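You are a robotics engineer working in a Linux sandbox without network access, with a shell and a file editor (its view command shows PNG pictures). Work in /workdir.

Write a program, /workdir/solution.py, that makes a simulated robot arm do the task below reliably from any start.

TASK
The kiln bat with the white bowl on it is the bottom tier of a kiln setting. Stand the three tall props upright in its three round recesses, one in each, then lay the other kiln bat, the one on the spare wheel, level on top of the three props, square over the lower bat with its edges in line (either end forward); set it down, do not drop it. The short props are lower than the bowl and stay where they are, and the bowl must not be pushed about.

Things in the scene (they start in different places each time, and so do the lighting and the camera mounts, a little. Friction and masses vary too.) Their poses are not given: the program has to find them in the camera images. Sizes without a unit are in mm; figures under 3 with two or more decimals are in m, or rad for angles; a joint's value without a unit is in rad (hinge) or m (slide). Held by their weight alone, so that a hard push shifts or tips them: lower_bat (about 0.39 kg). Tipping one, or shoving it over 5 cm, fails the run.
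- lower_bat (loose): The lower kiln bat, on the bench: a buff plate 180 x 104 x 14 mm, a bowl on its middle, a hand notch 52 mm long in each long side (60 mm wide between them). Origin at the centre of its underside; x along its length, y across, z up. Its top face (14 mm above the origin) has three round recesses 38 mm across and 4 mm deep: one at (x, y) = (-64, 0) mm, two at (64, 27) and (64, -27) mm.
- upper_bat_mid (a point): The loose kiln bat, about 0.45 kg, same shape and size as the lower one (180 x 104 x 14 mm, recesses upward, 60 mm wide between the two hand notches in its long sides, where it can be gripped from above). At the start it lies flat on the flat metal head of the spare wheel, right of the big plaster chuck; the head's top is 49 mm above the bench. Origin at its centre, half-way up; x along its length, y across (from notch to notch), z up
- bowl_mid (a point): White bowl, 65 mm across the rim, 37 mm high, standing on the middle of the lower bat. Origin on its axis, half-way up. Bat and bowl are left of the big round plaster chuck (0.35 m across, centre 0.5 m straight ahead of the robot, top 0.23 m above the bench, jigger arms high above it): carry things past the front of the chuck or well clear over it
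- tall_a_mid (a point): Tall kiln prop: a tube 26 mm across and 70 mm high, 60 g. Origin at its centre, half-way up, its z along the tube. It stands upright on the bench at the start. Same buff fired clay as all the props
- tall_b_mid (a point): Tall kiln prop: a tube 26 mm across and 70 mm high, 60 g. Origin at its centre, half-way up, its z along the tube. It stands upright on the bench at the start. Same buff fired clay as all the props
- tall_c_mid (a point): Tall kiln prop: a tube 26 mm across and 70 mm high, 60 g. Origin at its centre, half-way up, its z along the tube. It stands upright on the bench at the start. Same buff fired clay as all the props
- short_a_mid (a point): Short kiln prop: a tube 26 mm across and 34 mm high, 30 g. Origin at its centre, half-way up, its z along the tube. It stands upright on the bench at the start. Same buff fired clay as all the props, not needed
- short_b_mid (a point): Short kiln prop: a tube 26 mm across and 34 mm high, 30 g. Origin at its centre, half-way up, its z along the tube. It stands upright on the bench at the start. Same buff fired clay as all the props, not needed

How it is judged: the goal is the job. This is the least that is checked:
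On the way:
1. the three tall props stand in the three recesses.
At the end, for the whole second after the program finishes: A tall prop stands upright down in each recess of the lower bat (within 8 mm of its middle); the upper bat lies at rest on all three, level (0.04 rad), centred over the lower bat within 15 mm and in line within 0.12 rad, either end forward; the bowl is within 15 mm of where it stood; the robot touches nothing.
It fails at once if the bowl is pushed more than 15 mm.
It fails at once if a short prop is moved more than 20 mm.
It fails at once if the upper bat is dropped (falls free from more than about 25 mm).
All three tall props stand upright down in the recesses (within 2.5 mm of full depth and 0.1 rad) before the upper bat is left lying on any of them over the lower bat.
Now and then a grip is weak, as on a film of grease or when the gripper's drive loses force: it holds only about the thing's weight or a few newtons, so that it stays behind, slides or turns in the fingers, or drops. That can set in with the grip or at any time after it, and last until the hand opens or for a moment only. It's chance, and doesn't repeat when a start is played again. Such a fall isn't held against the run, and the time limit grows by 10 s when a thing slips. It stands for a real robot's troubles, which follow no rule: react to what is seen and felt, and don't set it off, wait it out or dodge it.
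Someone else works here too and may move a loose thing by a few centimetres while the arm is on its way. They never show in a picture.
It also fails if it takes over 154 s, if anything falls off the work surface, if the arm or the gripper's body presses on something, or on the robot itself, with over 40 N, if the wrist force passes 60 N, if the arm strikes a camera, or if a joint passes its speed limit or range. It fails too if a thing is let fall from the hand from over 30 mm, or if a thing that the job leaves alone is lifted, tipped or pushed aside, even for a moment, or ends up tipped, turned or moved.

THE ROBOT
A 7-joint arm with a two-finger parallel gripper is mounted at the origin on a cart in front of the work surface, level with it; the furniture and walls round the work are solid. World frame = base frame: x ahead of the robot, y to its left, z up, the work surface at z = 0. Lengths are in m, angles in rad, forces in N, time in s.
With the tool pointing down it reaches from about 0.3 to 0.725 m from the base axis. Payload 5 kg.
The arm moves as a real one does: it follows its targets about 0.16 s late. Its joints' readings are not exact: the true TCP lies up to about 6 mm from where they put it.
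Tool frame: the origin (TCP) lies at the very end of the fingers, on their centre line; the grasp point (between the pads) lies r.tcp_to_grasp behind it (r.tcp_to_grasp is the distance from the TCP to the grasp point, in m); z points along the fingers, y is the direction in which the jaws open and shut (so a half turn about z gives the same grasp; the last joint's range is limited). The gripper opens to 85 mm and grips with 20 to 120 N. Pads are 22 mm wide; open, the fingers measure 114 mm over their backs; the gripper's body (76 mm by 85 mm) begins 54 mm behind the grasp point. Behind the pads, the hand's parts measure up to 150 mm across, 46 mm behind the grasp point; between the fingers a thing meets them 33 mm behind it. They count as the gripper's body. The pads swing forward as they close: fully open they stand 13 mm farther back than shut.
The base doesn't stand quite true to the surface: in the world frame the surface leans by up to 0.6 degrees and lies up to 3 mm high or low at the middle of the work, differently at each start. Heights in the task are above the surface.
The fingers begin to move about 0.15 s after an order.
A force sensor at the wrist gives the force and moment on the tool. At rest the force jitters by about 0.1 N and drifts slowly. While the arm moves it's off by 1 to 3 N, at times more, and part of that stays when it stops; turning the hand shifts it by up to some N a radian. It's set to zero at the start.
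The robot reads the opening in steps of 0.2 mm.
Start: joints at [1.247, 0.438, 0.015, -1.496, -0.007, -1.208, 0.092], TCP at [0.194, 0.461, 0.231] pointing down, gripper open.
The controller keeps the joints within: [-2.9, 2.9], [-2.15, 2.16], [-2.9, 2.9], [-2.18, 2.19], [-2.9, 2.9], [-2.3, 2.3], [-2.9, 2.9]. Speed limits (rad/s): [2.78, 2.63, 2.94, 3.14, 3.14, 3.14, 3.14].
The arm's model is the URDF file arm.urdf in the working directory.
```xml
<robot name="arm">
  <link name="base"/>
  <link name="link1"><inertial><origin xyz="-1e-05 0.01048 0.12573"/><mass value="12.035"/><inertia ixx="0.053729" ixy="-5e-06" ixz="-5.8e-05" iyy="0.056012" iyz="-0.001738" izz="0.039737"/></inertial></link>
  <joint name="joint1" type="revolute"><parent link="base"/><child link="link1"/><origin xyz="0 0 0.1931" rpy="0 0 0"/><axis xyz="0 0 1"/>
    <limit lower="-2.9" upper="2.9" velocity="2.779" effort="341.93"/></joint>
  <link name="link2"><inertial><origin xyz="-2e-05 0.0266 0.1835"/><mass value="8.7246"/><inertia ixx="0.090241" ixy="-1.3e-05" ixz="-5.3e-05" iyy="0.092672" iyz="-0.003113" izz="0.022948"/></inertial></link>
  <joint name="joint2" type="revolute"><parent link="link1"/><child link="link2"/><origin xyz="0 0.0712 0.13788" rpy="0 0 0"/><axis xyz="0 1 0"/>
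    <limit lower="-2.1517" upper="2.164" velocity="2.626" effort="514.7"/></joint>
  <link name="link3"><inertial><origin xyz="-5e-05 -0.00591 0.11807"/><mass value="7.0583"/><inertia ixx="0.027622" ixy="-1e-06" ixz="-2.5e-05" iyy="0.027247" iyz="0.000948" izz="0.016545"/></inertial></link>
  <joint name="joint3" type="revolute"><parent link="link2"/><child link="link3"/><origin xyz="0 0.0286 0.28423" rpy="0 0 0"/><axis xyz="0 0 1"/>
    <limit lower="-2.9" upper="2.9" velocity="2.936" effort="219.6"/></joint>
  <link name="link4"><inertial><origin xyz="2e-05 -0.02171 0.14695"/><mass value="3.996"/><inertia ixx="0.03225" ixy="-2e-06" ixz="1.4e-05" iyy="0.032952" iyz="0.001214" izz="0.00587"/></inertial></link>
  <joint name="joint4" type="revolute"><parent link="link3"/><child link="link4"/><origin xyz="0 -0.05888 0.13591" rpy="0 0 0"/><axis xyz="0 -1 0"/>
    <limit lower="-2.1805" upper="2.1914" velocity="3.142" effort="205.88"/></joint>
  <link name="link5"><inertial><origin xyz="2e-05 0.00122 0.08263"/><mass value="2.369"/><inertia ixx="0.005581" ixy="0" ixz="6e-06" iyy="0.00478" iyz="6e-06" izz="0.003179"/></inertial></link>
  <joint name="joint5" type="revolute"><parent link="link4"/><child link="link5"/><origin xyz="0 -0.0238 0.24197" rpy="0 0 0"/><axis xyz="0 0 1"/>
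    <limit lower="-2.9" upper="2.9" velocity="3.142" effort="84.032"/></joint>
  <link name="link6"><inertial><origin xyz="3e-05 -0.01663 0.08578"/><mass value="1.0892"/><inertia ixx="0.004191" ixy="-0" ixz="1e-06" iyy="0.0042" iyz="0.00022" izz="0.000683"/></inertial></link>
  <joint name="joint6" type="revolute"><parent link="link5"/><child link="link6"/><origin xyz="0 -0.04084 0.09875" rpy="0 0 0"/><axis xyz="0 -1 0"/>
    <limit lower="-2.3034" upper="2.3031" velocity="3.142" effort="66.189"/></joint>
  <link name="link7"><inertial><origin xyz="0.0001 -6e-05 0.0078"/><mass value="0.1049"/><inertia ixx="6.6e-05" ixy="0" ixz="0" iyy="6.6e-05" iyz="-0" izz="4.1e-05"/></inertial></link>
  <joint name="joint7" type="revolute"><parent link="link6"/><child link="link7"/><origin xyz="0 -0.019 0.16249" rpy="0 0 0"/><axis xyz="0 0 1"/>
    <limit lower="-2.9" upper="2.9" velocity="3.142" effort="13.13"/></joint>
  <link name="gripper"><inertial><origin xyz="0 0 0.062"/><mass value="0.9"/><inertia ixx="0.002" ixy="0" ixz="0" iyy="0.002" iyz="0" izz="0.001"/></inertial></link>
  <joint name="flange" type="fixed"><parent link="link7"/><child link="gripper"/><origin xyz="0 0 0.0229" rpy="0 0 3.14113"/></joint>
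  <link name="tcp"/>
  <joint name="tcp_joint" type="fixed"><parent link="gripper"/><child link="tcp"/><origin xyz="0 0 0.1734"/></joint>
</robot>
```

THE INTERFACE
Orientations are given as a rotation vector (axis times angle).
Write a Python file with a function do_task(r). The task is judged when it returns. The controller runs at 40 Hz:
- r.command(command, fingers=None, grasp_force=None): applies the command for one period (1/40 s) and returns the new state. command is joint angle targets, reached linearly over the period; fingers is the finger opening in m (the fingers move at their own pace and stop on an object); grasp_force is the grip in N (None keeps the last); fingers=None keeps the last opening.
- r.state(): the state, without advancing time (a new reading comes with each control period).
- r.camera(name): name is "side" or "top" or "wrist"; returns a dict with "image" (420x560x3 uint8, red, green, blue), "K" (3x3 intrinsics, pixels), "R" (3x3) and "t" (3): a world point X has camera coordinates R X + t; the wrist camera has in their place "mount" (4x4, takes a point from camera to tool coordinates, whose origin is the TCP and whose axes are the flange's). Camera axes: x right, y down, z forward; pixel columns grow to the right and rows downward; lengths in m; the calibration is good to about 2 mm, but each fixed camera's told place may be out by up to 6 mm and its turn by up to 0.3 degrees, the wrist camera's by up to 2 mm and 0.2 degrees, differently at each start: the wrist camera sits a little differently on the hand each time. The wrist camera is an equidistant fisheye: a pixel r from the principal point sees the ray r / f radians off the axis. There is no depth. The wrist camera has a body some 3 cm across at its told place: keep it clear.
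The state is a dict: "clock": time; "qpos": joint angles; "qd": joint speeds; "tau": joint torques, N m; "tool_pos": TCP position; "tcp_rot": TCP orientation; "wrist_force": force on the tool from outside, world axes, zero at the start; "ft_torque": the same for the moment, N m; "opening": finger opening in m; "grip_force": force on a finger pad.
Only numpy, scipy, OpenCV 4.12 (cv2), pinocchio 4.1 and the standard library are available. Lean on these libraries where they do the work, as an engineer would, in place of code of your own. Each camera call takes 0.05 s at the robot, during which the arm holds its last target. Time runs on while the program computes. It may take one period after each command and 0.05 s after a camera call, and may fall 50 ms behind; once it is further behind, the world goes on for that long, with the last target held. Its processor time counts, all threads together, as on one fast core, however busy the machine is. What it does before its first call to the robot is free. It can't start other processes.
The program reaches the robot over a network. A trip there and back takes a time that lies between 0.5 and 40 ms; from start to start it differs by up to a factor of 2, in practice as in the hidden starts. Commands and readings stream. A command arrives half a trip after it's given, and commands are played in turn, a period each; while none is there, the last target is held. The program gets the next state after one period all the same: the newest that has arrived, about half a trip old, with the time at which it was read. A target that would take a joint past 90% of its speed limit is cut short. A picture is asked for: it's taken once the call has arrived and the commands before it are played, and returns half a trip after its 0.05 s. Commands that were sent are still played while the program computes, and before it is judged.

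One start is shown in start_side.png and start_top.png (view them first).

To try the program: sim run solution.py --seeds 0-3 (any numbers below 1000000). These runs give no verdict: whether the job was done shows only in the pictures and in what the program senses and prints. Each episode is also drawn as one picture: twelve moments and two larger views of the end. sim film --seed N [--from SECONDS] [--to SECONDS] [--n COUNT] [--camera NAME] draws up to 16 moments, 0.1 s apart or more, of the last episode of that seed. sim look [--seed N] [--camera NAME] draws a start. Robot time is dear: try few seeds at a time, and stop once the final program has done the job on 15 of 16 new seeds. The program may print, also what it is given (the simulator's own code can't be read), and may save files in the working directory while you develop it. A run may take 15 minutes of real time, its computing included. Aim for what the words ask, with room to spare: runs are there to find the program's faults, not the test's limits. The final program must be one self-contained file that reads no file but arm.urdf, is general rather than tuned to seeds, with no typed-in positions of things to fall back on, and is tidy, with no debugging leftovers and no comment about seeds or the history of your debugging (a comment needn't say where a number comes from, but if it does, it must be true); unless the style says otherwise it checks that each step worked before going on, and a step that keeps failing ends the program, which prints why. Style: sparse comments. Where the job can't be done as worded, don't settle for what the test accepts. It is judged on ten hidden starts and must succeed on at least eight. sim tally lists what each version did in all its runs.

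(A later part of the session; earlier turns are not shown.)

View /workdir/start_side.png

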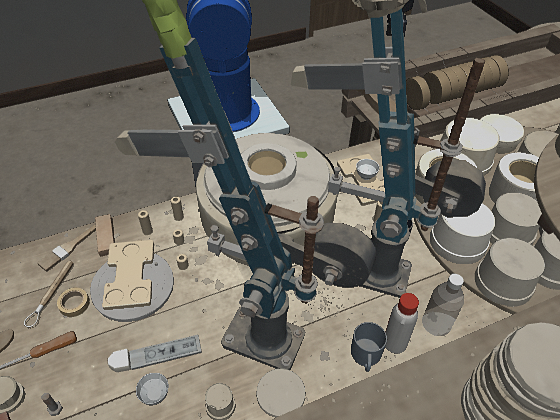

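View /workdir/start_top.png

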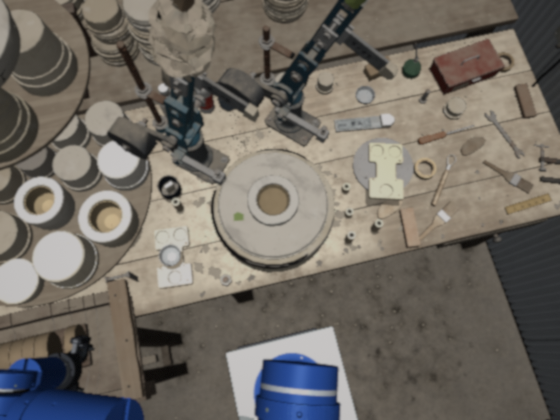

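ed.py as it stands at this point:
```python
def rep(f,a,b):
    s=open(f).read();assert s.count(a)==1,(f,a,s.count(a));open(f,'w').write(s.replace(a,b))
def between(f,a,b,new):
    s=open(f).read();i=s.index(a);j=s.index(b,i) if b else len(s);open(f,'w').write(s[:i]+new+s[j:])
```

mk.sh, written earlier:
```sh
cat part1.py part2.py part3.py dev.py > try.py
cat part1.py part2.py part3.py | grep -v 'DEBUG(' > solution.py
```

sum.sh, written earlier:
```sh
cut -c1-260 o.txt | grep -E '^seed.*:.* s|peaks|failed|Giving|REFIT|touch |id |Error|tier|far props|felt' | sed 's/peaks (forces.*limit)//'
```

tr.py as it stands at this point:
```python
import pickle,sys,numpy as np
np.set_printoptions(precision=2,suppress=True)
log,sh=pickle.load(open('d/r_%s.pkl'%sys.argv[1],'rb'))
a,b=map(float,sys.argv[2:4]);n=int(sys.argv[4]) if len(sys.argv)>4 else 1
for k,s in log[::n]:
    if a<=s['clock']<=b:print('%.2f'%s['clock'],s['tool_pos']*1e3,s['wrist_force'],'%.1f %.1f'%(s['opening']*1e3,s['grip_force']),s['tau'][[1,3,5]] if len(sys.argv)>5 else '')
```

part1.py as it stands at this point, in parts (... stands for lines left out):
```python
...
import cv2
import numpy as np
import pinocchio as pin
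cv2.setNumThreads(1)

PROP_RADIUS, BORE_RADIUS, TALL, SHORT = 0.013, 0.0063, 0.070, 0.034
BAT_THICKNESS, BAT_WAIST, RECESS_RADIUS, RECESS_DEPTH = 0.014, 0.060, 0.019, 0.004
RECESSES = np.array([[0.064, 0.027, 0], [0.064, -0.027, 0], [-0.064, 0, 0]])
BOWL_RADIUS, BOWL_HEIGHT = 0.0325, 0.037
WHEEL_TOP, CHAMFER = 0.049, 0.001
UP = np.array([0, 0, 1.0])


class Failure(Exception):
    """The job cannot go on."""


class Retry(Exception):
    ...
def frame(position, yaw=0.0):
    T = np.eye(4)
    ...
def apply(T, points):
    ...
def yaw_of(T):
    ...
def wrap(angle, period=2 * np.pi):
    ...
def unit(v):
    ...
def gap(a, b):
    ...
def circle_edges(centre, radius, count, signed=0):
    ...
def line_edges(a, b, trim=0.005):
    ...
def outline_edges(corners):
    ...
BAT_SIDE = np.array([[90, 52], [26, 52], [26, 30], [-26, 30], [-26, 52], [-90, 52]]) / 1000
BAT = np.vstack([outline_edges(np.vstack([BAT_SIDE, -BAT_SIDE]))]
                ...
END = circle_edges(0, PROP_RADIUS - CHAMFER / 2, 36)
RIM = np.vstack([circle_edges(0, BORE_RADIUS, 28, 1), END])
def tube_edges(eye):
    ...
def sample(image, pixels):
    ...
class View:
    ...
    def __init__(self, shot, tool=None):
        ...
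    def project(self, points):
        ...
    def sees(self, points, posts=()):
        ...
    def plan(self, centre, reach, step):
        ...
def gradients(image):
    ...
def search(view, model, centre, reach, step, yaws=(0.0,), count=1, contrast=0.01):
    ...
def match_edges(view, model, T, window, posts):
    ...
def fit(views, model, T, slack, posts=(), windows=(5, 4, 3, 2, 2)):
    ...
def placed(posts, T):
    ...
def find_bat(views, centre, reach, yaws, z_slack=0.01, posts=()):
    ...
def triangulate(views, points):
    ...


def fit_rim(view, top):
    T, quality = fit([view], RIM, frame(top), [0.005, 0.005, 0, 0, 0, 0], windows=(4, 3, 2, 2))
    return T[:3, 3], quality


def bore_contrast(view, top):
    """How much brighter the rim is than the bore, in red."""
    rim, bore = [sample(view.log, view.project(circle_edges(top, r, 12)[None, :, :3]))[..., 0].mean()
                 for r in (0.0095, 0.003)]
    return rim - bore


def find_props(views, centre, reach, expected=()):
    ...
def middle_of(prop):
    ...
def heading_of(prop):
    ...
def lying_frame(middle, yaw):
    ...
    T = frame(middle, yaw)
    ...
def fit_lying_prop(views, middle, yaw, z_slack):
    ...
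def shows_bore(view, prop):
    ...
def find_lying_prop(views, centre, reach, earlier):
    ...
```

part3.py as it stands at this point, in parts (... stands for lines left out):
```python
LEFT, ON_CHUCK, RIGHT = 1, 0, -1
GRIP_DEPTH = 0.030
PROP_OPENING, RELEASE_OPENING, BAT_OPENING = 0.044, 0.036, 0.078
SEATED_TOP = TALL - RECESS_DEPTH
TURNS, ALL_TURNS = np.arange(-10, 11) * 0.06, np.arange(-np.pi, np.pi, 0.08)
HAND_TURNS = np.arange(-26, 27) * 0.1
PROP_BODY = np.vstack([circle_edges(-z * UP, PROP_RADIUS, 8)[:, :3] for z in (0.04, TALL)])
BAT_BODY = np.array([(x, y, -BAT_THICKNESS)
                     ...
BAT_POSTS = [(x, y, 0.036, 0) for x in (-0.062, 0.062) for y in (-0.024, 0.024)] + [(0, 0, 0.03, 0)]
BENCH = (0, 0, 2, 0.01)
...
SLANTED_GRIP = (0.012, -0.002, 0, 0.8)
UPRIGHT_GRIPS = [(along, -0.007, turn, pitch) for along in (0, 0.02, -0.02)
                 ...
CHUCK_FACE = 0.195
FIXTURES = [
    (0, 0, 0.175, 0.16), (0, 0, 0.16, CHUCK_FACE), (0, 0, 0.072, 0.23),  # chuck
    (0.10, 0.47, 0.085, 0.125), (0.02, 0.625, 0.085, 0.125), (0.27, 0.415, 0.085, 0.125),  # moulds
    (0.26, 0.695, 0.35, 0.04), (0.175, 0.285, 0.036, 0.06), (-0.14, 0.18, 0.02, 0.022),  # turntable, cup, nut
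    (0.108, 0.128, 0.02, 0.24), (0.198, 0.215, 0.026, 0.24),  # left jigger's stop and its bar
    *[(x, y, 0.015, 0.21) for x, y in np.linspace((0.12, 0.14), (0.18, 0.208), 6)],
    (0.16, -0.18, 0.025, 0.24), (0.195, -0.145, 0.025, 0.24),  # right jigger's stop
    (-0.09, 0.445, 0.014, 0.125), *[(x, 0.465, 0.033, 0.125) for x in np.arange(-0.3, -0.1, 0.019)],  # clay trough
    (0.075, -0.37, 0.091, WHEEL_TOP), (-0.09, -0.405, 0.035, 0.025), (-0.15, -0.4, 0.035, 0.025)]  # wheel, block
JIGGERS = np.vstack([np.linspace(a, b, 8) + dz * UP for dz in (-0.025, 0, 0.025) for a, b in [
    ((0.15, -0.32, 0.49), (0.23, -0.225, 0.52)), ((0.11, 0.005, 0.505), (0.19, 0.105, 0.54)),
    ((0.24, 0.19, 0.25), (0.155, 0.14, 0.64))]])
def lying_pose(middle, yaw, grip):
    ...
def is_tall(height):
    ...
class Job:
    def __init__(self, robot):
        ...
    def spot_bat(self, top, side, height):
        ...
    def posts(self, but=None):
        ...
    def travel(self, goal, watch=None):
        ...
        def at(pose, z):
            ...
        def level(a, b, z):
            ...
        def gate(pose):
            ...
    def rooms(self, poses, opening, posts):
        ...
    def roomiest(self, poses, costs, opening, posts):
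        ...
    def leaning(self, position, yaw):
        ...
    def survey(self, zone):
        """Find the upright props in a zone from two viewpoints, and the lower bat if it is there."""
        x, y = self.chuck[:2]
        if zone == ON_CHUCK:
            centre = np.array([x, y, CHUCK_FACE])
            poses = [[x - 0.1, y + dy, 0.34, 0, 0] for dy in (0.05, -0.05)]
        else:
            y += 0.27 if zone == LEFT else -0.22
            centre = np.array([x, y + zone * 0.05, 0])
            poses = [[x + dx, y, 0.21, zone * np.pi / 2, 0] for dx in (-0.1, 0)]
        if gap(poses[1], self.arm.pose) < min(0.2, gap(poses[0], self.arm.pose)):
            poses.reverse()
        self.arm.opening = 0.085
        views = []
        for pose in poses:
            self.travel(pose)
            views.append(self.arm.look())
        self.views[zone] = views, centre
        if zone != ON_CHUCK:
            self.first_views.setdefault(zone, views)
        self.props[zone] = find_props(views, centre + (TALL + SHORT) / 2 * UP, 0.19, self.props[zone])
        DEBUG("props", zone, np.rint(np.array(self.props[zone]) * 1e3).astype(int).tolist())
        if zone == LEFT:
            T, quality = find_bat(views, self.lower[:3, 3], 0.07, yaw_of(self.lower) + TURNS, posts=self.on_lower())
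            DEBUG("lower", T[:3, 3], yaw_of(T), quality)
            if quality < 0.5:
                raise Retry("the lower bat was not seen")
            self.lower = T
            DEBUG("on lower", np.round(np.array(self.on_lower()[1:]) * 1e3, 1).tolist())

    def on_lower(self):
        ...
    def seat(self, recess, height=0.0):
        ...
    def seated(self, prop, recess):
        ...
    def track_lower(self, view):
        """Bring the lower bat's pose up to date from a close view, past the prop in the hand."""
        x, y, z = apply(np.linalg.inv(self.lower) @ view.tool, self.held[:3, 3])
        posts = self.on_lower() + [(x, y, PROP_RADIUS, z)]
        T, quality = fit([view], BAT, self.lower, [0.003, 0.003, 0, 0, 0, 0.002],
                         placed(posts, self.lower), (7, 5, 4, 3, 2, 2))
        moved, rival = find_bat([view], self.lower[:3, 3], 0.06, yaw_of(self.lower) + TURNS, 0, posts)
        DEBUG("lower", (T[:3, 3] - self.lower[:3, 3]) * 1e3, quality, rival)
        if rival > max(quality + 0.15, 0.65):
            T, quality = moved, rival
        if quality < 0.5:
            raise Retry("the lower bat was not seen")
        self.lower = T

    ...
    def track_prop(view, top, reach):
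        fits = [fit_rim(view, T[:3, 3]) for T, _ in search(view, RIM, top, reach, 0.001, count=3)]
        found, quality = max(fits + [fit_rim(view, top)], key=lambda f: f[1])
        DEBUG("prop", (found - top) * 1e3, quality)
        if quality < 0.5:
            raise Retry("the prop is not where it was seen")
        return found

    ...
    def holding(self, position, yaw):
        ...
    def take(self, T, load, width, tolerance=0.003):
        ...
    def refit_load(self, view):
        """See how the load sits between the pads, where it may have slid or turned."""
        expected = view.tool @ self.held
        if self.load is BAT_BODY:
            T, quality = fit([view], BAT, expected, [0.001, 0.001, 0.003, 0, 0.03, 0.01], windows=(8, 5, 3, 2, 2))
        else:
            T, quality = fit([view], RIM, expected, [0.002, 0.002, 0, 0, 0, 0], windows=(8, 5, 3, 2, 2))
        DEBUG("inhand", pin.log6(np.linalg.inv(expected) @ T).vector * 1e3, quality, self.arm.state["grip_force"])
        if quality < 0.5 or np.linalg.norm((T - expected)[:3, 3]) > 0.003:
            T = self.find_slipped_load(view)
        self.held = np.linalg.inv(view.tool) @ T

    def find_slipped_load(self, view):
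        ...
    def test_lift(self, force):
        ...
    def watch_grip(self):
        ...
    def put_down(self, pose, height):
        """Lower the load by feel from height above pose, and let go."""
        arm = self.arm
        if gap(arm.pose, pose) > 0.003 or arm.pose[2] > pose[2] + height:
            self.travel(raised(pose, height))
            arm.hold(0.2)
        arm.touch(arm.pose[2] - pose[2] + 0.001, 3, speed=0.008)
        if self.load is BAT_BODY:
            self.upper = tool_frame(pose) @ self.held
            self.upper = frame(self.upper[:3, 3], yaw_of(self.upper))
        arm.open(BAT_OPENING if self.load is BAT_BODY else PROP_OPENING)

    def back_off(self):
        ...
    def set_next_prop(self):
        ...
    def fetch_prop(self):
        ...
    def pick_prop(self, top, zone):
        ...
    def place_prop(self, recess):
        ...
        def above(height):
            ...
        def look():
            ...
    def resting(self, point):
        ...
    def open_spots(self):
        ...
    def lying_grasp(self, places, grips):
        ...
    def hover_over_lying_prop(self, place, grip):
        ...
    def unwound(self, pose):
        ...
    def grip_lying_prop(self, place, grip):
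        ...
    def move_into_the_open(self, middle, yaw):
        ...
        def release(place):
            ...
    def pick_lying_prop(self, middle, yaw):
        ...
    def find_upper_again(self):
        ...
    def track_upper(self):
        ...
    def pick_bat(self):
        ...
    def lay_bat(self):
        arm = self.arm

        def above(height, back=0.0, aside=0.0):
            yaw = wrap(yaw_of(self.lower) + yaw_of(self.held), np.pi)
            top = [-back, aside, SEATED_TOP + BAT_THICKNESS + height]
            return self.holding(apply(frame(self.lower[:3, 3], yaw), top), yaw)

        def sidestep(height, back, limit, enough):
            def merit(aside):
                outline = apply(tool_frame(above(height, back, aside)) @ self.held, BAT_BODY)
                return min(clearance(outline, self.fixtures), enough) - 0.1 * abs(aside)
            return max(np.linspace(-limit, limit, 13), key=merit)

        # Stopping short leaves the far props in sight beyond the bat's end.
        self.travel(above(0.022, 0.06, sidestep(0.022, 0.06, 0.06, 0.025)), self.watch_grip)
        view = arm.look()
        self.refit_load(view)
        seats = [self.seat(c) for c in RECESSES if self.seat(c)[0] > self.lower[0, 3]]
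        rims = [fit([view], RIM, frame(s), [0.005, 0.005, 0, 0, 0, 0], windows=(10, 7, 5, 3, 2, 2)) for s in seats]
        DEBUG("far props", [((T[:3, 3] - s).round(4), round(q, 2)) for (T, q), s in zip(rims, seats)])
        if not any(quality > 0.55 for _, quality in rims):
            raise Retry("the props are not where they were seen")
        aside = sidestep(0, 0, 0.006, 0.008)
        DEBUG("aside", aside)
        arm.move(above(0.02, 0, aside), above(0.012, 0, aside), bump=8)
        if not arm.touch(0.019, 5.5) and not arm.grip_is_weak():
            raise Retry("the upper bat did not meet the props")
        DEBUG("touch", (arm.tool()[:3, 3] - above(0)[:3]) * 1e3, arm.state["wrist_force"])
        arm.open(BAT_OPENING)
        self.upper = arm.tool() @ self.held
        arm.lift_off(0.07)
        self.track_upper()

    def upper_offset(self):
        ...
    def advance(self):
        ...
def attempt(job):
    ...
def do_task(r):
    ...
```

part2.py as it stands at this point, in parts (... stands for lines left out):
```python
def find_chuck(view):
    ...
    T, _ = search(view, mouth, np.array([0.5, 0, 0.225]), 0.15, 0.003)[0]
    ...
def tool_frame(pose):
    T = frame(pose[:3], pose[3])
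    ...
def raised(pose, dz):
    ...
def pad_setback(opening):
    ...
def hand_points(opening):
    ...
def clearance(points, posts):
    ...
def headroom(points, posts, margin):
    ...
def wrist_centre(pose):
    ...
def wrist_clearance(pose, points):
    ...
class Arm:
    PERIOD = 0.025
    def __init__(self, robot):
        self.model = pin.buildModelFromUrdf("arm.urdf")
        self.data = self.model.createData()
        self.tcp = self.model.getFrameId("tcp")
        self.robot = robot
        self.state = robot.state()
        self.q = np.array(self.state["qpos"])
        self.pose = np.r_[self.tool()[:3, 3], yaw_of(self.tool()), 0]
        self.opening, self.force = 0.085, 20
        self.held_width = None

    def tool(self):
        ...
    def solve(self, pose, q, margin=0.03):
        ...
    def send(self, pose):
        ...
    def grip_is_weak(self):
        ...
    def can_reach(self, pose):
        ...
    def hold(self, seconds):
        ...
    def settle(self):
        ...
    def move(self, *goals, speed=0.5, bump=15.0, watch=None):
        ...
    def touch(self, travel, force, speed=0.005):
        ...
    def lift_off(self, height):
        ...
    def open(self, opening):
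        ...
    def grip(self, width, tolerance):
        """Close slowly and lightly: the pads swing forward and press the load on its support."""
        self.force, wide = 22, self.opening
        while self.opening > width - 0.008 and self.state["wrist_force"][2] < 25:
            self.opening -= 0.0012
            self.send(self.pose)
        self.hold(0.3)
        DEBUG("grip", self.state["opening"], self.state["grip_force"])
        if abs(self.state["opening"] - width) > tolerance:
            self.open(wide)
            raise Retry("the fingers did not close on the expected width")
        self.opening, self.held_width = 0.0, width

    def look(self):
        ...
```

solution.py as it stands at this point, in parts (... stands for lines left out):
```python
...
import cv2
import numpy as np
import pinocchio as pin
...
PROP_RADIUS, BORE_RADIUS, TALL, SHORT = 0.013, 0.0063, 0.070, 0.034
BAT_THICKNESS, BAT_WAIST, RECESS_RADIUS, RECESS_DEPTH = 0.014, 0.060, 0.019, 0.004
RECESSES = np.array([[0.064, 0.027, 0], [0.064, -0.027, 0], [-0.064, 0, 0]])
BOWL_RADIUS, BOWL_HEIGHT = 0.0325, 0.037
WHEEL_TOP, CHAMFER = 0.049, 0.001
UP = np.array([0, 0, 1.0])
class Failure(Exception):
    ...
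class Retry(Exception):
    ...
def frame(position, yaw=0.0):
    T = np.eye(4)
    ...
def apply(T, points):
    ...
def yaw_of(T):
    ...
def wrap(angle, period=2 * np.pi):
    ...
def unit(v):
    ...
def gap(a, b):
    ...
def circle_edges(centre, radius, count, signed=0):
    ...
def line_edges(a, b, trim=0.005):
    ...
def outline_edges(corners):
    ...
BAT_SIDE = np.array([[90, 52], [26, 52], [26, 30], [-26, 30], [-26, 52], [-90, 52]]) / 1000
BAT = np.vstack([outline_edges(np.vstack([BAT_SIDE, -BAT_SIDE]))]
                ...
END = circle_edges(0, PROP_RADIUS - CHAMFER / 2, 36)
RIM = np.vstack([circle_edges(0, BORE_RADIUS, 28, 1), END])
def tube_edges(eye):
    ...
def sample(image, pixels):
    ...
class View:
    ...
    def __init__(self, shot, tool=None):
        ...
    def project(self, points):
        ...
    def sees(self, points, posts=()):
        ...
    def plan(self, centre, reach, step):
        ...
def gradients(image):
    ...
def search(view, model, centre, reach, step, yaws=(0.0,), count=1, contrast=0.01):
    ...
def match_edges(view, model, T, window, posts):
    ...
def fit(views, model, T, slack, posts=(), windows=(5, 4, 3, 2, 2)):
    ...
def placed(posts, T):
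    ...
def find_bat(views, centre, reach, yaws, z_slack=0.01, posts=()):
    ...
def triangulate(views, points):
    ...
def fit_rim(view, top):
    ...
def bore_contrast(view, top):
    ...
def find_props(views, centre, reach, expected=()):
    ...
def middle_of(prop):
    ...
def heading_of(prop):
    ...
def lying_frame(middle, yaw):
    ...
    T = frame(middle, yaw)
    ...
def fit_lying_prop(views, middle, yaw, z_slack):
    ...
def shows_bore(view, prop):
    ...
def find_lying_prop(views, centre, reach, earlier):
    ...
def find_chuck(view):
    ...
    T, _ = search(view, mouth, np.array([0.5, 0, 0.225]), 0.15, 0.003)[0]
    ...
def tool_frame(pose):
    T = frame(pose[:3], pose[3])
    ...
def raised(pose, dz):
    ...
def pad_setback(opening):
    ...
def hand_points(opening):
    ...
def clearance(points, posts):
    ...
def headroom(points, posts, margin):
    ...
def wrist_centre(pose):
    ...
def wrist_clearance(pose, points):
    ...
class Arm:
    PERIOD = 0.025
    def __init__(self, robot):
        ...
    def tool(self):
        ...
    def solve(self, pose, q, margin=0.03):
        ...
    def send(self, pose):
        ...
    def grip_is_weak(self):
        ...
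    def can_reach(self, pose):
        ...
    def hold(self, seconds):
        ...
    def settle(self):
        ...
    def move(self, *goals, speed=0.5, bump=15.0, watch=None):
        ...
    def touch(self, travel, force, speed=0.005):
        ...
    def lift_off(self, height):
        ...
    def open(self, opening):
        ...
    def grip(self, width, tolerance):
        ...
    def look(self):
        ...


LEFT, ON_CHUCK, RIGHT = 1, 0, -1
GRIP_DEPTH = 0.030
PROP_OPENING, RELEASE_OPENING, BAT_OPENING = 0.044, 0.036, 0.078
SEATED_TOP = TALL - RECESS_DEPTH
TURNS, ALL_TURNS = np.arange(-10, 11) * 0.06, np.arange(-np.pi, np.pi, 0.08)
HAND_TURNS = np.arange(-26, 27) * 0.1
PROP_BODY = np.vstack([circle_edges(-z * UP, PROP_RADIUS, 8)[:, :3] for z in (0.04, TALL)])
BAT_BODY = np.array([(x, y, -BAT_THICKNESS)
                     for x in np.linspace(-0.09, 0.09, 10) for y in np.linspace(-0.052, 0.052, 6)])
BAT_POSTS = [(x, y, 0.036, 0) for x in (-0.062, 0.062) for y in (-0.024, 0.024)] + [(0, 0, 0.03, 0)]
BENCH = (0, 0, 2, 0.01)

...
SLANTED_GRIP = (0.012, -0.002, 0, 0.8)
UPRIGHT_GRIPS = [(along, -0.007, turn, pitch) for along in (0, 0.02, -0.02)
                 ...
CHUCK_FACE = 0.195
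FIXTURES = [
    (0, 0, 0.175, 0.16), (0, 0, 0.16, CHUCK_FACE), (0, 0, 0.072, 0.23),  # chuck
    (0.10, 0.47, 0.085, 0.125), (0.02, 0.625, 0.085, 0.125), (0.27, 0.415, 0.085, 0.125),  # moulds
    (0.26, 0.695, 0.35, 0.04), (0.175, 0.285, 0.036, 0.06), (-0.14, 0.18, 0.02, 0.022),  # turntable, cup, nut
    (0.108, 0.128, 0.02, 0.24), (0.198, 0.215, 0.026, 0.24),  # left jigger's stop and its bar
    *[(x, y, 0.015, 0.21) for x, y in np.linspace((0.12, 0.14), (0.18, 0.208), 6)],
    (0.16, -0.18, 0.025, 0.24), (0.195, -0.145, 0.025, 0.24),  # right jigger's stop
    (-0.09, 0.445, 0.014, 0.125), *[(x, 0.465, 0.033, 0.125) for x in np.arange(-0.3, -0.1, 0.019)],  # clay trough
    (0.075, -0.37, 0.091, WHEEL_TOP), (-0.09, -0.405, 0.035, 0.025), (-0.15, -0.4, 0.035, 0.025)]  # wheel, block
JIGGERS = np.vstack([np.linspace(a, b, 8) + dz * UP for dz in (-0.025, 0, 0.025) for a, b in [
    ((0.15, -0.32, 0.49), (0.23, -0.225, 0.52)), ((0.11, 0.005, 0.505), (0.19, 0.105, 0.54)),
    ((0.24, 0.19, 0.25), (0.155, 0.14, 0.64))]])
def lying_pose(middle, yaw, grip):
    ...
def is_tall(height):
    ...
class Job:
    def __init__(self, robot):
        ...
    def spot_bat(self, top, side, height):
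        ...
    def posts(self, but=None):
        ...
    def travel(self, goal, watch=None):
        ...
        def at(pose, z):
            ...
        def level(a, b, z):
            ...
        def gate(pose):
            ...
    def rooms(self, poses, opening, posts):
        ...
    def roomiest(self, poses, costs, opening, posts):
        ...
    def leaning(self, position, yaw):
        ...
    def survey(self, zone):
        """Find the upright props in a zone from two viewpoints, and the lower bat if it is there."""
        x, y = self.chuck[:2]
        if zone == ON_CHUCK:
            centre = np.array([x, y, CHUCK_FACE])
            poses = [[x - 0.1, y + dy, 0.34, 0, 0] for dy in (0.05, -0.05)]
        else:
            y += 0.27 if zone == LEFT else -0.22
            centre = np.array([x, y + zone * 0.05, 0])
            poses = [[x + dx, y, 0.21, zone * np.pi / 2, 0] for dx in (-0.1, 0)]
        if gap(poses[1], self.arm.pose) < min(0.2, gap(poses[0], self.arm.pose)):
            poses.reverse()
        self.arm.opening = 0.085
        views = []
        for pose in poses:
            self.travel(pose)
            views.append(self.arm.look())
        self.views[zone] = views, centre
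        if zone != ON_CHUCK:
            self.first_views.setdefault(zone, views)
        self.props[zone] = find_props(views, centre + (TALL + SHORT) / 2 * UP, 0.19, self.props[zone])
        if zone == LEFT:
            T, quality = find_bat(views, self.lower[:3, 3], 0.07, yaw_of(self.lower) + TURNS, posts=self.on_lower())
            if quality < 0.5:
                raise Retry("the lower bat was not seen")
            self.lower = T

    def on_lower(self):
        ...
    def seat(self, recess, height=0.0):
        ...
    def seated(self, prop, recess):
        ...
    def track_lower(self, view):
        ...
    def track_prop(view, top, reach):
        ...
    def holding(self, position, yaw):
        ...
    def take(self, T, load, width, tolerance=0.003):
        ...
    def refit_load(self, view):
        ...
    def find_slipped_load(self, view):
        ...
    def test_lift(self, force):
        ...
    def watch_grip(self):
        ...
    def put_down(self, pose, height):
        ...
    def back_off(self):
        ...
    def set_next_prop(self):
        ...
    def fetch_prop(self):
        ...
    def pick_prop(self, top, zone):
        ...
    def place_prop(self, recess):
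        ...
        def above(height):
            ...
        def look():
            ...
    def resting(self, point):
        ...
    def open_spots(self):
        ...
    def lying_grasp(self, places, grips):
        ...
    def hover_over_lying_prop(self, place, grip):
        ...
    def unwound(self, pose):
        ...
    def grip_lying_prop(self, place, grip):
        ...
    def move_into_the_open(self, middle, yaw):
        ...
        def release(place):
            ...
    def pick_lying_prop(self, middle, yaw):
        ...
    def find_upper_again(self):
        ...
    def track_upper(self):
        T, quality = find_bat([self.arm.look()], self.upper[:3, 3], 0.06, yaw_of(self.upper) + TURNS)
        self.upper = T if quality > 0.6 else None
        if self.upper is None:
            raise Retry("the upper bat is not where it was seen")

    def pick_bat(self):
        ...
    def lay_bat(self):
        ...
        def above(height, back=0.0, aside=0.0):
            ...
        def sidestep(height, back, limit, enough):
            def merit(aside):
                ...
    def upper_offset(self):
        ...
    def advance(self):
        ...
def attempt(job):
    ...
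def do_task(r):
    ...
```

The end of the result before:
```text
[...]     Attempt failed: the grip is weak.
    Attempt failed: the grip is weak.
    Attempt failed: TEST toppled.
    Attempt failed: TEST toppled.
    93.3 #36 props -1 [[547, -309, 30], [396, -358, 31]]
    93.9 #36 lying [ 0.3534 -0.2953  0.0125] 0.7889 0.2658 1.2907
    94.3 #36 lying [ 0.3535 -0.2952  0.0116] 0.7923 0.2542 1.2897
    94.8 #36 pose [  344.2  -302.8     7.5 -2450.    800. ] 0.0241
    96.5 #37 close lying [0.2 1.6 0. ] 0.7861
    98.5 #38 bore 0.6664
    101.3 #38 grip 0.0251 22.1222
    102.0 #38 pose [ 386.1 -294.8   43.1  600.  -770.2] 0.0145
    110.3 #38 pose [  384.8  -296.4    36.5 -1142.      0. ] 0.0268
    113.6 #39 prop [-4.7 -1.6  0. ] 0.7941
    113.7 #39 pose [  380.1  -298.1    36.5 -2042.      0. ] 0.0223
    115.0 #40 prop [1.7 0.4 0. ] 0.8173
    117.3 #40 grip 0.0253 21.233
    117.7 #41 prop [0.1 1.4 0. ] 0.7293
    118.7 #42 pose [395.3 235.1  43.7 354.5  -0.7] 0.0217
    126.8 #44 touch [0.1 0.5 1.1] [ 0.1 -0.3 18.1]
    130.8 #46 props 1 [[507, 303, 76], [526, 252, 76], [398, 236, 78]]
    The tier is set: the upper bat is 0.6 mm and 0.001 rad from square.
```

```bash
cd /workdir; grep -c 'DEBUG\|pickle\|CC\[' solution.py; md5sum solution.py; sim run solution.py --seeds 100-107 | grep -v 'drawn\|printed' | sed 's/peaks (forces.*limit)//' | tee f1.txt
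```

```text
0
a3c62cc270b6cdb71eb4347971a22f9e  solution.py
seed 100: ran (109.06 s, 2.72 s of it while the program computed)
  : {'wrist_N': 23.19, 'joint_speed': 0.69}
    Attempt failed: the grip is weak.
    The tier is set: the upper bat is 0.6 mm and 0.002 rad from square.
seed 101: ran (85.16 s, 2.44 s of it while the program computed)
  : {'wrist_N': 20.97, 'joint_speed': 0.68}
    The tier is set: the upper bat is 0.6 mm and 0.002 rad from square.
seed 102: ran (111.52 s, 3.64 s of it while the program computed)
  : {'wrist_N': 28.16, 'joint_speed': 0.7}; upsets: ['tall_a was moved 26 mm at 3.1 s']
    Attempt failed: the grip is weak.
    Attempt failed: the grip is weak.
    Attempt failed: the upper bat is not where it was seen.
    The tier is set: the upper bat is 0.6 mm and 0.001 rad from square.
seed 103: ran (84.9 s, 2.43 s of it while the program computed)
  : {'wrist_N': 23.32, 'joint_speed': 0.7}; upsets: ['tall_a was moved 18 mm at 23.3 s']
    The tier is set: the upper bat is 0.6 mm and 0.002 rad from square.
seed 104: ran (88.12 s, 2.34 s of it while the program computed)
  : {'wrist_N': 19.86, 'joint_speed': 0.69}
    The tier is set: the upper bat is 0.8 mm and 0.001 rad from square.
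seed 105: ran (93.27 s, 2.52 s of it while the program computed)
  : {'wrist_N': 16.97, 'joint_speed': 0.69}; upsets: ['tall_a was moved 29 mm at 9.7 s']
    The tier is set: the upper bat is 0.5 mm and 0.003 rad from square.
seed 106: ran (93.23 s, 2.57 s of it while the program computed)
  : {'wrist_N': 19.76, 'joint_speed': 0.67}
    The tier is set: the upper bat is 0.2 mm and 0.001 rad from square.
seed 107: ran (106.72 s, 2.67 s of it while the program computed)
  : {'wrist_N': 22.88, 'joint_speed': 0.7}
    Attempt failed: the grip is weak.
    The tier is set: the upper bat is 0.6 mm and 0.001 rad from square.
8 run
```

```bash
cd /workdir; cp $(sim film --seed 102 --from 72 --to 99 --n 16 --camera wrist | awk '{print $2}') b.png
```

View /workdir/b.png

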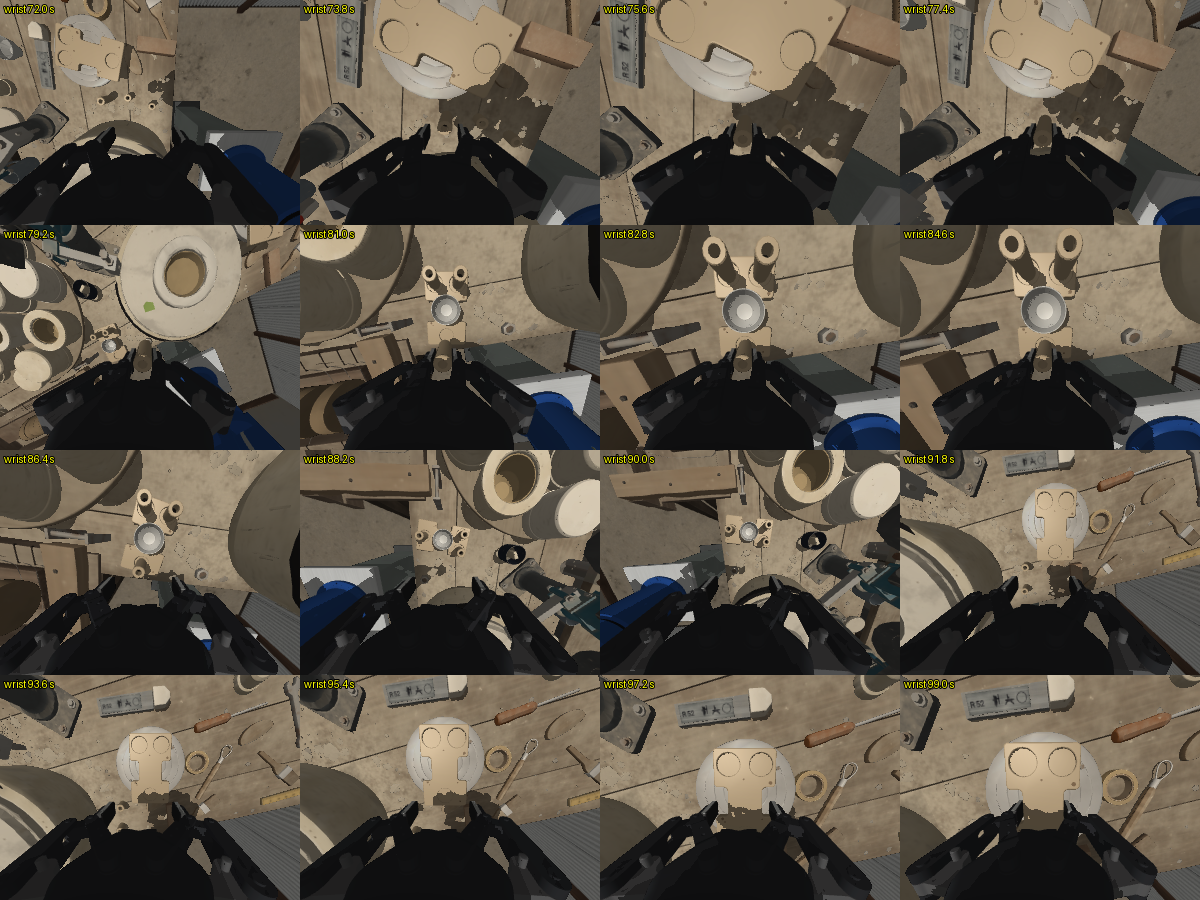

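```bash
cd /workdir; python3 - <<'E'
from ed import *
rep('part3.py','''find_bat(views, self.lower[:3, 3], 0.07, yaw_of(self.lower) + TURNS, posts=self.on_lower())''','''find_bat(views, self.lower[:3, 3], 0.07, yaw_of(self.lower) + EITHER_END,
                                  posts=self.on_lower())''')
rep('part3.py','yaw_of(self.upper) + TURNS','yaw_of(self.upper) + EITHER_END')
rep('part3.py','HAND_TURNS = ','EITHER_END = np.r_[TURNS, TURNS + np.pi]\nHAND_TURNS = ')
E
sh mk.sh; cat > t10.py <<'E'
import pickle,glob
exec(open('solution.py').read())
def V(c,s):
    T=np.eye(4);T[:3,:3]=pin.exp3(s['tcp_rot']);T[:3,3]=s['tool_pos'];return View(c,T)
for f in sorted(glob.glob('d/r_*')):
    sh=pickle.load(open(f,'rb'))[1]
    U,q=find_bat([V(*sh[k][1:]) for k in(1,2)],np.array([.44,.27,.014]),.07,np.pi+EITHER_END,posts=[(0,0,BOWL_RADIUS,BOWL_HEIGHT)]);print('%.2f/%.2f'%(yaw_of(U),q),end=' ')
E
python3 t10.py; echo; sim run solution.py --seeds 200-207 | grep -v 'drawn\|printed' | sed 's/peaks (forces.*limit)//' | tee f2.txt
```

```text
-0.12/0.91 0.54/0.89 -0.34/0.88 -0.10/0.89 0.14/0.87 -0.19/0.91 -0.09/0.93 -0.47/0.89 0.35/0.92 -0.41/0.90 0.44/0.87 -0.40/0.94 -0.25/0.92 0.36/0.94 -0.31/0.93 -0.48/0.91 -0.45/0.92 -0.22/0.91 
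seed 200: ran (105.46 s, 3.01 s of it while the program computed)
  : {'wrist_N': 19.1, 'joint_speed': 0.7}
    Attempt failed: the grip is weak.
    The tier is set: the upper bat is 0.2 mm and 0.001 rad from square.
seed 201: ran (85.74 s, 2.78 s of it while the program computed)
  : {'wrist_N': 20.37, 'joint_speed': 0.68}
    The tier is set: the upper bat is 0.8 mm and 0.002 rad from square.
seed 202: ran (103.07 s, 3.26 s of it while the program computed)
  : {'wrist_N': 51.27, 'joint_speed': 0.7}
    Attempt failed: the load did not follow the hand.
    The tier is set: the upper bat is 1.1 mm and 0.001 rad from square.
seed 203: ran (87.83 s, 3.12 s of it while the program computed)
  : {'wrist_N': 18.28, 'joint_speed': 0.72}; upsets: ['tall_a was moved 23 mm at 26.1 s']
    The tier is set: the upper bat is 0.9 mm and 0.003 rad from square.
seed 204: ran (97.42 s, 2.95 s of it while the program computed)
  : {'wrist_N': 26.31, 'joint_speed': 0.71}
    Attempt failed: the grip is weak.
    The tier is set: the upper bat is 0.7 mm and 0.002 rad from square.
seed 205: stopped at 154.01 s: out of time (154.01 s, 3.88 s of it while the program computed)
  : {'wrist_N': 21.0, 'joint_speed': 0.68}; upsets: ['tall_a was moved 21 mm at 8.5 s']
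    Attempt failed: the props are not where they were seen.
    Attempt failed: the props are not where they were seen.
    Attempt failed: the props are not where they were seen.
seed 206: ran (105.53 s, 3.17 s of it while the program computed)
  : {'wrist_N': 19.43, 'joint_speed': 0.68}; upsets: ['tall_a was moved 22 mm at 9.8 s']
    Attempt failed: the grip is weak.
    The tier is set: the upper bat is 0.6 mm and 0.002 rad from square.
seed 207: stopped at 154.01 s: out of time (154.01 s, 4.21 s of it while the program computed)
  : {'wrist_N': 19.8, 'joint_speed': 0.7}; upsets: ['tall_a was moved 16 mm at 6.3 s']
    Attempt failed: the props are not where they were seen.
    Attempt failed: the props are not where they were seen.
    Attempt failed: the props are not where they were seen.
8 run
```

```bash
cd /workdir; cat > stop.py <<'E'

_b=Job.back_off
def back_off(self):
    if self.load is BAT_BODY and self.arm.pose[1]>0: raise Failure('stop')
    _b(self)
Job.back_off=back_off
E
cat try.py stop.py > try2.py; for s in 202; do cp $(ls -t pics/film_*_202.png|head -1) c.png; done; sim film --seed 202 --from 74 --to 92 --n 16 --camera wrist | awk '{print $2}' | xargs -I{} cp {} b.png; sim run try2.py --seeds 205,207 > o.txt; grep -B9 ' id ' o.txt | cut -c1-190; python3 - <<'E'
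import re,pickle,cv2,numpy as np
I=[pickle.load(open('d/r_%s.pkl'%k,'rb'))[1][-1][1]['image'][...,::-1] for k in re.findall(r' id (\d+)',open('o.txt').read())]
cv2.imwrite('a.png',cv2.resize(np.hstack(I),None,fx=1.5,fy=1.5))
E
```

View /workdir/a.png

View /workdir/b.png

```text
    75.2 #29 on lower [[64.9, -28.5, 13.0, 68.5], [64.7, 26.7, 13.0, 69.6], [-62.5, -0.4, 13.0, 67.5]]
    78.7 #30 upper [ 0.5491 -0.4171  0.0621] -0.0751 0.8874 0.0
    79.7 #31 upper [ 0.5488 -0.4168  0.0615] -0.0757 0.8918 -0.1
    82.0 #31 grip 0.0595 22.7561
    83.6 #33 inhand [ 0.  -0.  -0.2  0.   6.   0.8] 0.8682 66.1095
    87.7 #34 inhand [ 0.0836 -0.0673  0.0248  0.0005 -0.4465  0.2196] 0.8226 66.1489
    87.7 #34 far props [(array([0.0019, 0.0001, 0.    ]), np.float64(0.16)), (array([-0.0007, -0.0008, -0.    ]), np.float64(0.24))]
    Attempt failed: the props are not where they were seen.
    Giving up: stop.
    id 81032
--
    96.3 #39 on lower [[67.6, -27.5, 13.0, 65.5], [67.0, 26.7, 13.0, 65.0], [-60.2, -1.5, 13.0, 68.6]]
    99.8 #40 upper [ 0.5555 -0.4159  0.0634] -0.0922 0.9393 0.0
    100.8 #41 upper [ 0.5551 -0.4156  0.0628] -0.0927 0.8743 -0.1
    103.2 #41 grip 0.0595 24.724
    104.7 #43 inhand [ 0.1 -0.1  0.1  0.   8.7  1.5] 0.8102 66.6037
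    108.8 #44 inhand [ 0.1  0.1 -0.1 -0.   6.7 -3.2] 0.7866 66.64
    108.8 #44 far props [(array([0.0007, 0.0005, 0.    ]), np.float64(0.25)), (array([-0.0013,  0.0002, -0.    ]), np.float64(0.25))]
    Attempt failed: the props are not where they were seen.
    Giving up: stop.
    id 56014
```

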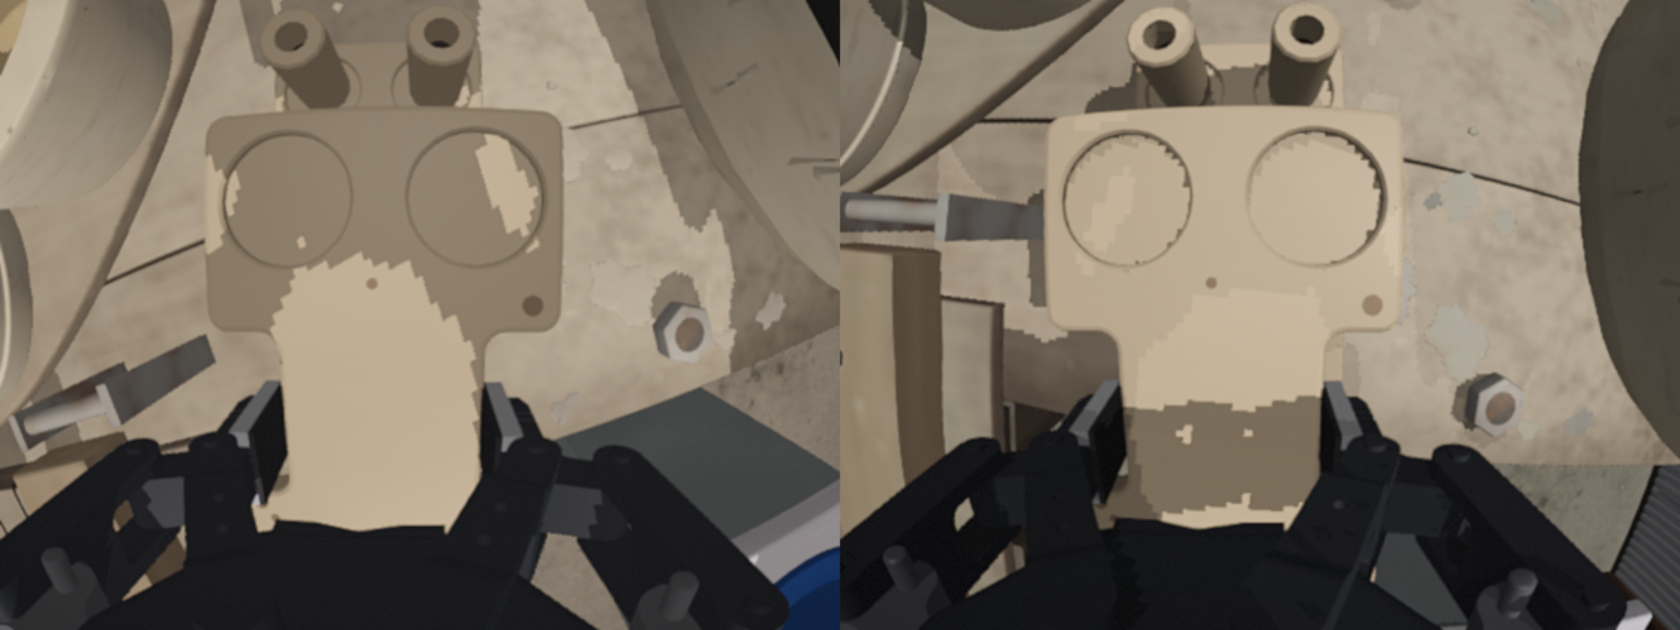

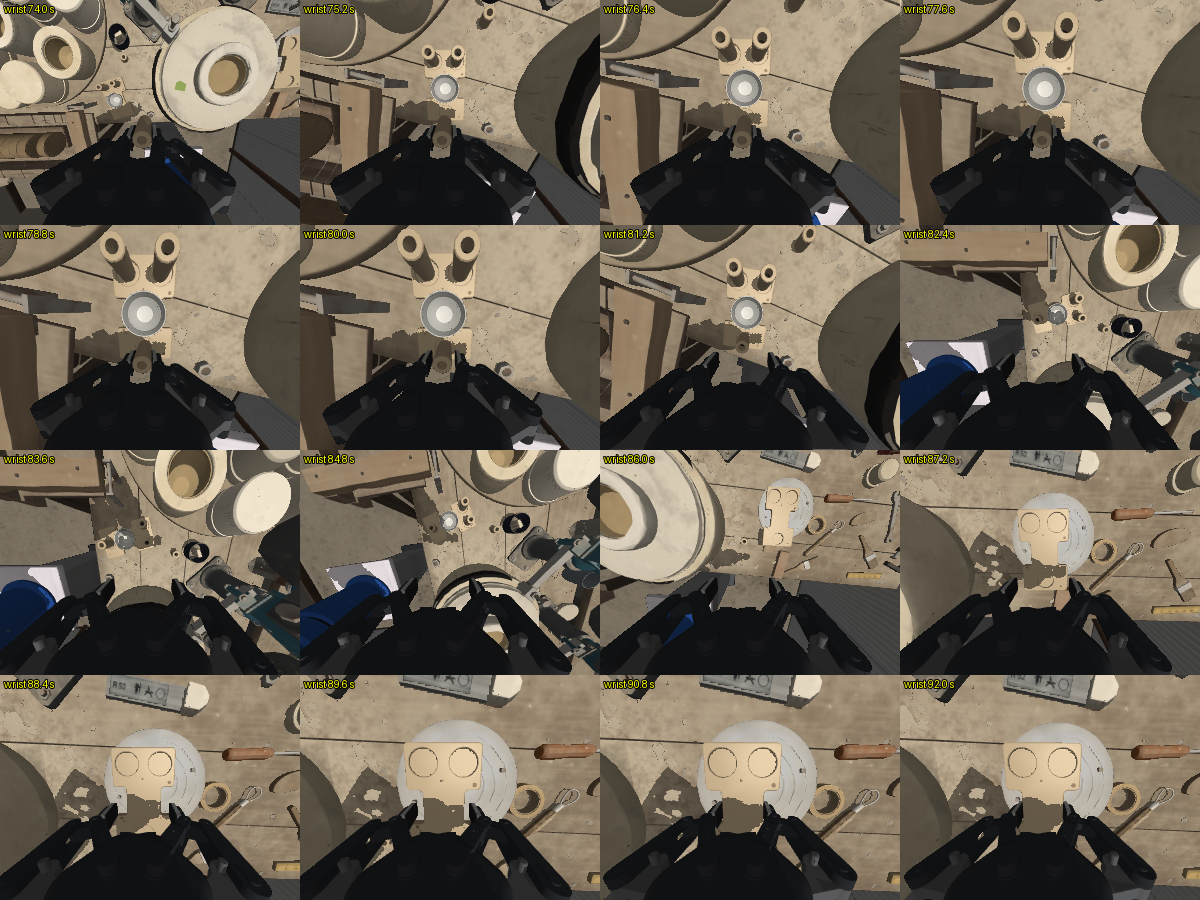

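```bash
cd /workdir; python3 - <<'E'
from ed import *
rep('part1.py','def bore_contrast','''def find_rim(view, top, reach):
    guesses = [top] + [T[:3, 3] for T, _ in search(view, RIM, top, reach, 0.001, count=3)]
    return max((fit_rim(view, guess) for guess in guesses), key=lambda f: f[1])


def bore_contrast''')
between('part3.py','        fits = [fit_rim(view','        DEBUG("prop"','''        found, quality = find_rim(view, top, reach)
''')
rep('part3.py','''        if quality < 0.5:
            raise Retry("the prop is not where''','''        if quality < 0.45:
            raise Retry("the prop is not where''')
between('part3.py','        rims = [fit([view], RIM','            raise Retry("the props are not','''        rims = [find_rim(view, seat, 0.011) for seat in seats]
        DEBUG("far props", [((p - s).round(4), round(q, 2)) for (p, q), s in zip(rims, seats)])
        if not any(quality > 0.5 for _, quality in rims):
''')
between('part3.py','        if gap(arm.pose, pose) > 0.003','        if self.load is BAT_BODY:\n            self.upper','''        speed = 0.004
        if gap(arm.pose, pose) > 0.003 or arm.pose[2] > pose[2] + height:
            self.travel(raised(pose, height))
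            arm.hold(0.2)
            speed = 0.008
        arm.force = LIGHT_GRIP
        arm.touch(arm.pose[2] - pose[2] + 0.001, 3, speed)
''')
rep('part2.py','self.force, wide = 22, self.opening','self.force, wide = LIGHT_GRIP, self.opening')
rep('part2.py','self.opening, self.force = 0.085, 20','self.opening, self.force = 0.085, LIGHT_GRIP')
rep('part1.py','UP = np.array','LIGHT_GRIP = 22\nUP = np.array')
E
cat > inj2.py <<'E'

_tl=Job.test_lift
def test_lift(self,f):
    self.k=getattr(self,'k',0)+1
    if self.k in(1,3):
        a=self.arm; a.open(.032); a.lift_off(.01 if self.k==1 else .007); a.settle(); a.grip(.026,.003)
        if self.k==3: a.lift_off(.003)
        a.force=f; v=a.look(); self.refit_load(v); raise Retry('TEST slid')
    _tl(self,f)
Job.test_lift=test_lift
E
sh mk.sh; cat try.py inj2.py > try2.py; sim run try2.py --seeds 202,205,207 > o.txt; sh sum.sh | sed 's/array//g;s/np.float64//g'
```

```text
seed 202: ran (118.6 s, 3.61 s of it while the program computed)
  : {'wrist_N': 35.99, 'joint_speed': 0.7}
    15.9 #7 REFIT [ 0.8 -0.4 -8.7 -0.   4.3  0. ] 0.8678
    Attempt failed: TEST slid.
    36.3 #14 touch [-0.0135  0.5093 -0.5054] [-0.2 -0.8 13.6]
    52.5 #21 REFIT [  0.1  -0.2  -9.5  -0.  -18.5   0. ] 0.8006
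    Attempt failed: TEST slid.
    72.1 #28 touch [ 0.5 -0.3  1.4] [ 0.3 -0.4 15.3]
    95.0 #37 touch [ 0.3395 -0.6899  0.0526] [-0.4 -1.3 21.5]
    111.8 #44 far props [(([ 0.0018,  0.0022, -0.    ]), (0.87)), (([ 0.0016,  0.0011, -0.    ]), (0.83))]
    111.8 #44 aside 0.0
    115.1 #44 touch [0.2 0.1 1.9] [-3.   2.1 12.9]
    The tier is set: the upper bat is 0.6 mm and 0.006 rad from square.
    id 6796
seed 205: ran (121.19 s, 3.54 s of it while the program computed)
  : {'wrist_N': 37.12, 'joint_speed': 0.68}; upsets: ['tall_a was moved 21 mm at 8.5 s']
    15.6 #7 REFIT [  0.4  -0.1 -10.2   0.   -6.5  -0. ] 0.8421
    Attempt failed: TEST slid.
    36.5 #14 touch [ 0.5 -1.  -1.6] [-1.6  0.2 15.8]
    53.3 #21 REFIT [  1.4  -0.1 -10.5  -0.1 108.6   0.1] 0.7595
    Attempt failed: TEST slid.
    73.2 #28 touch [-0.1  0.4  1.2] [-2.4  1.  17.5]
    97.1 #37 touch [ 0.5 -0.4  1. ] [-2.2  0.7 21.7]
    114.4 #44 far props [(([ 0.006 , -0.0033,  0.    ]), (0.81)), (([ 0.0034, -0.0018,  0.    ]), (0.9))]
    114.4 #44 aside 0.0
    117.7 #44 touch [-0.   0.4  2. ] [-3.8  0.1 12.7]
    The tier is set: the upper bat is 0.8 mm and 0.001 rad from square.
    id 81032
seed 207: ran (119.54 s, 3.53 s of it while the program computed)
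  : {'wrist_N': 28.97, 'joint_speed': 0.7}; upsets: ['tall_a was moved 16 mm at 6.3 s']
    15.2 #7 REFIT [  0.5  -0.3 -11.1  -0.  -11.3   0. ] 0.8308
    Attempt failed: TEST slid.
    36.3 #14 touch [ 0.2685 -0.0464  0.0263] [ 0.2 -2.5 13. ]
    52.8 #21 REFIT [ 0.3 -0.2 -9.  -0.  -9.7  0. ] 0.8166
    Attempt failed: TEST slid.
    72.4 #28 touch [ 0.5999 -0.6578 -0.3569] [-0.  -1.7 11.9]
    95.8 #37 touch [ 0.4 -0.7 -2.3] [ 0.5 -2.5 19.1]
    112.7 #44 far props [(([ 0.0047, -0.0011, -0.    ]), (0.92)), (([ 0.0069, -0.0017, -0.    ]), (0.79))]
    112.7 #44 aside 0.0
    116.1 #44 touch [0.1 0.5 1.3] [-3.7 -0.6 15.2]
    The tier is set: the upper bat is 0.6 mm and 0.001 rad from square.
    id 56014
```

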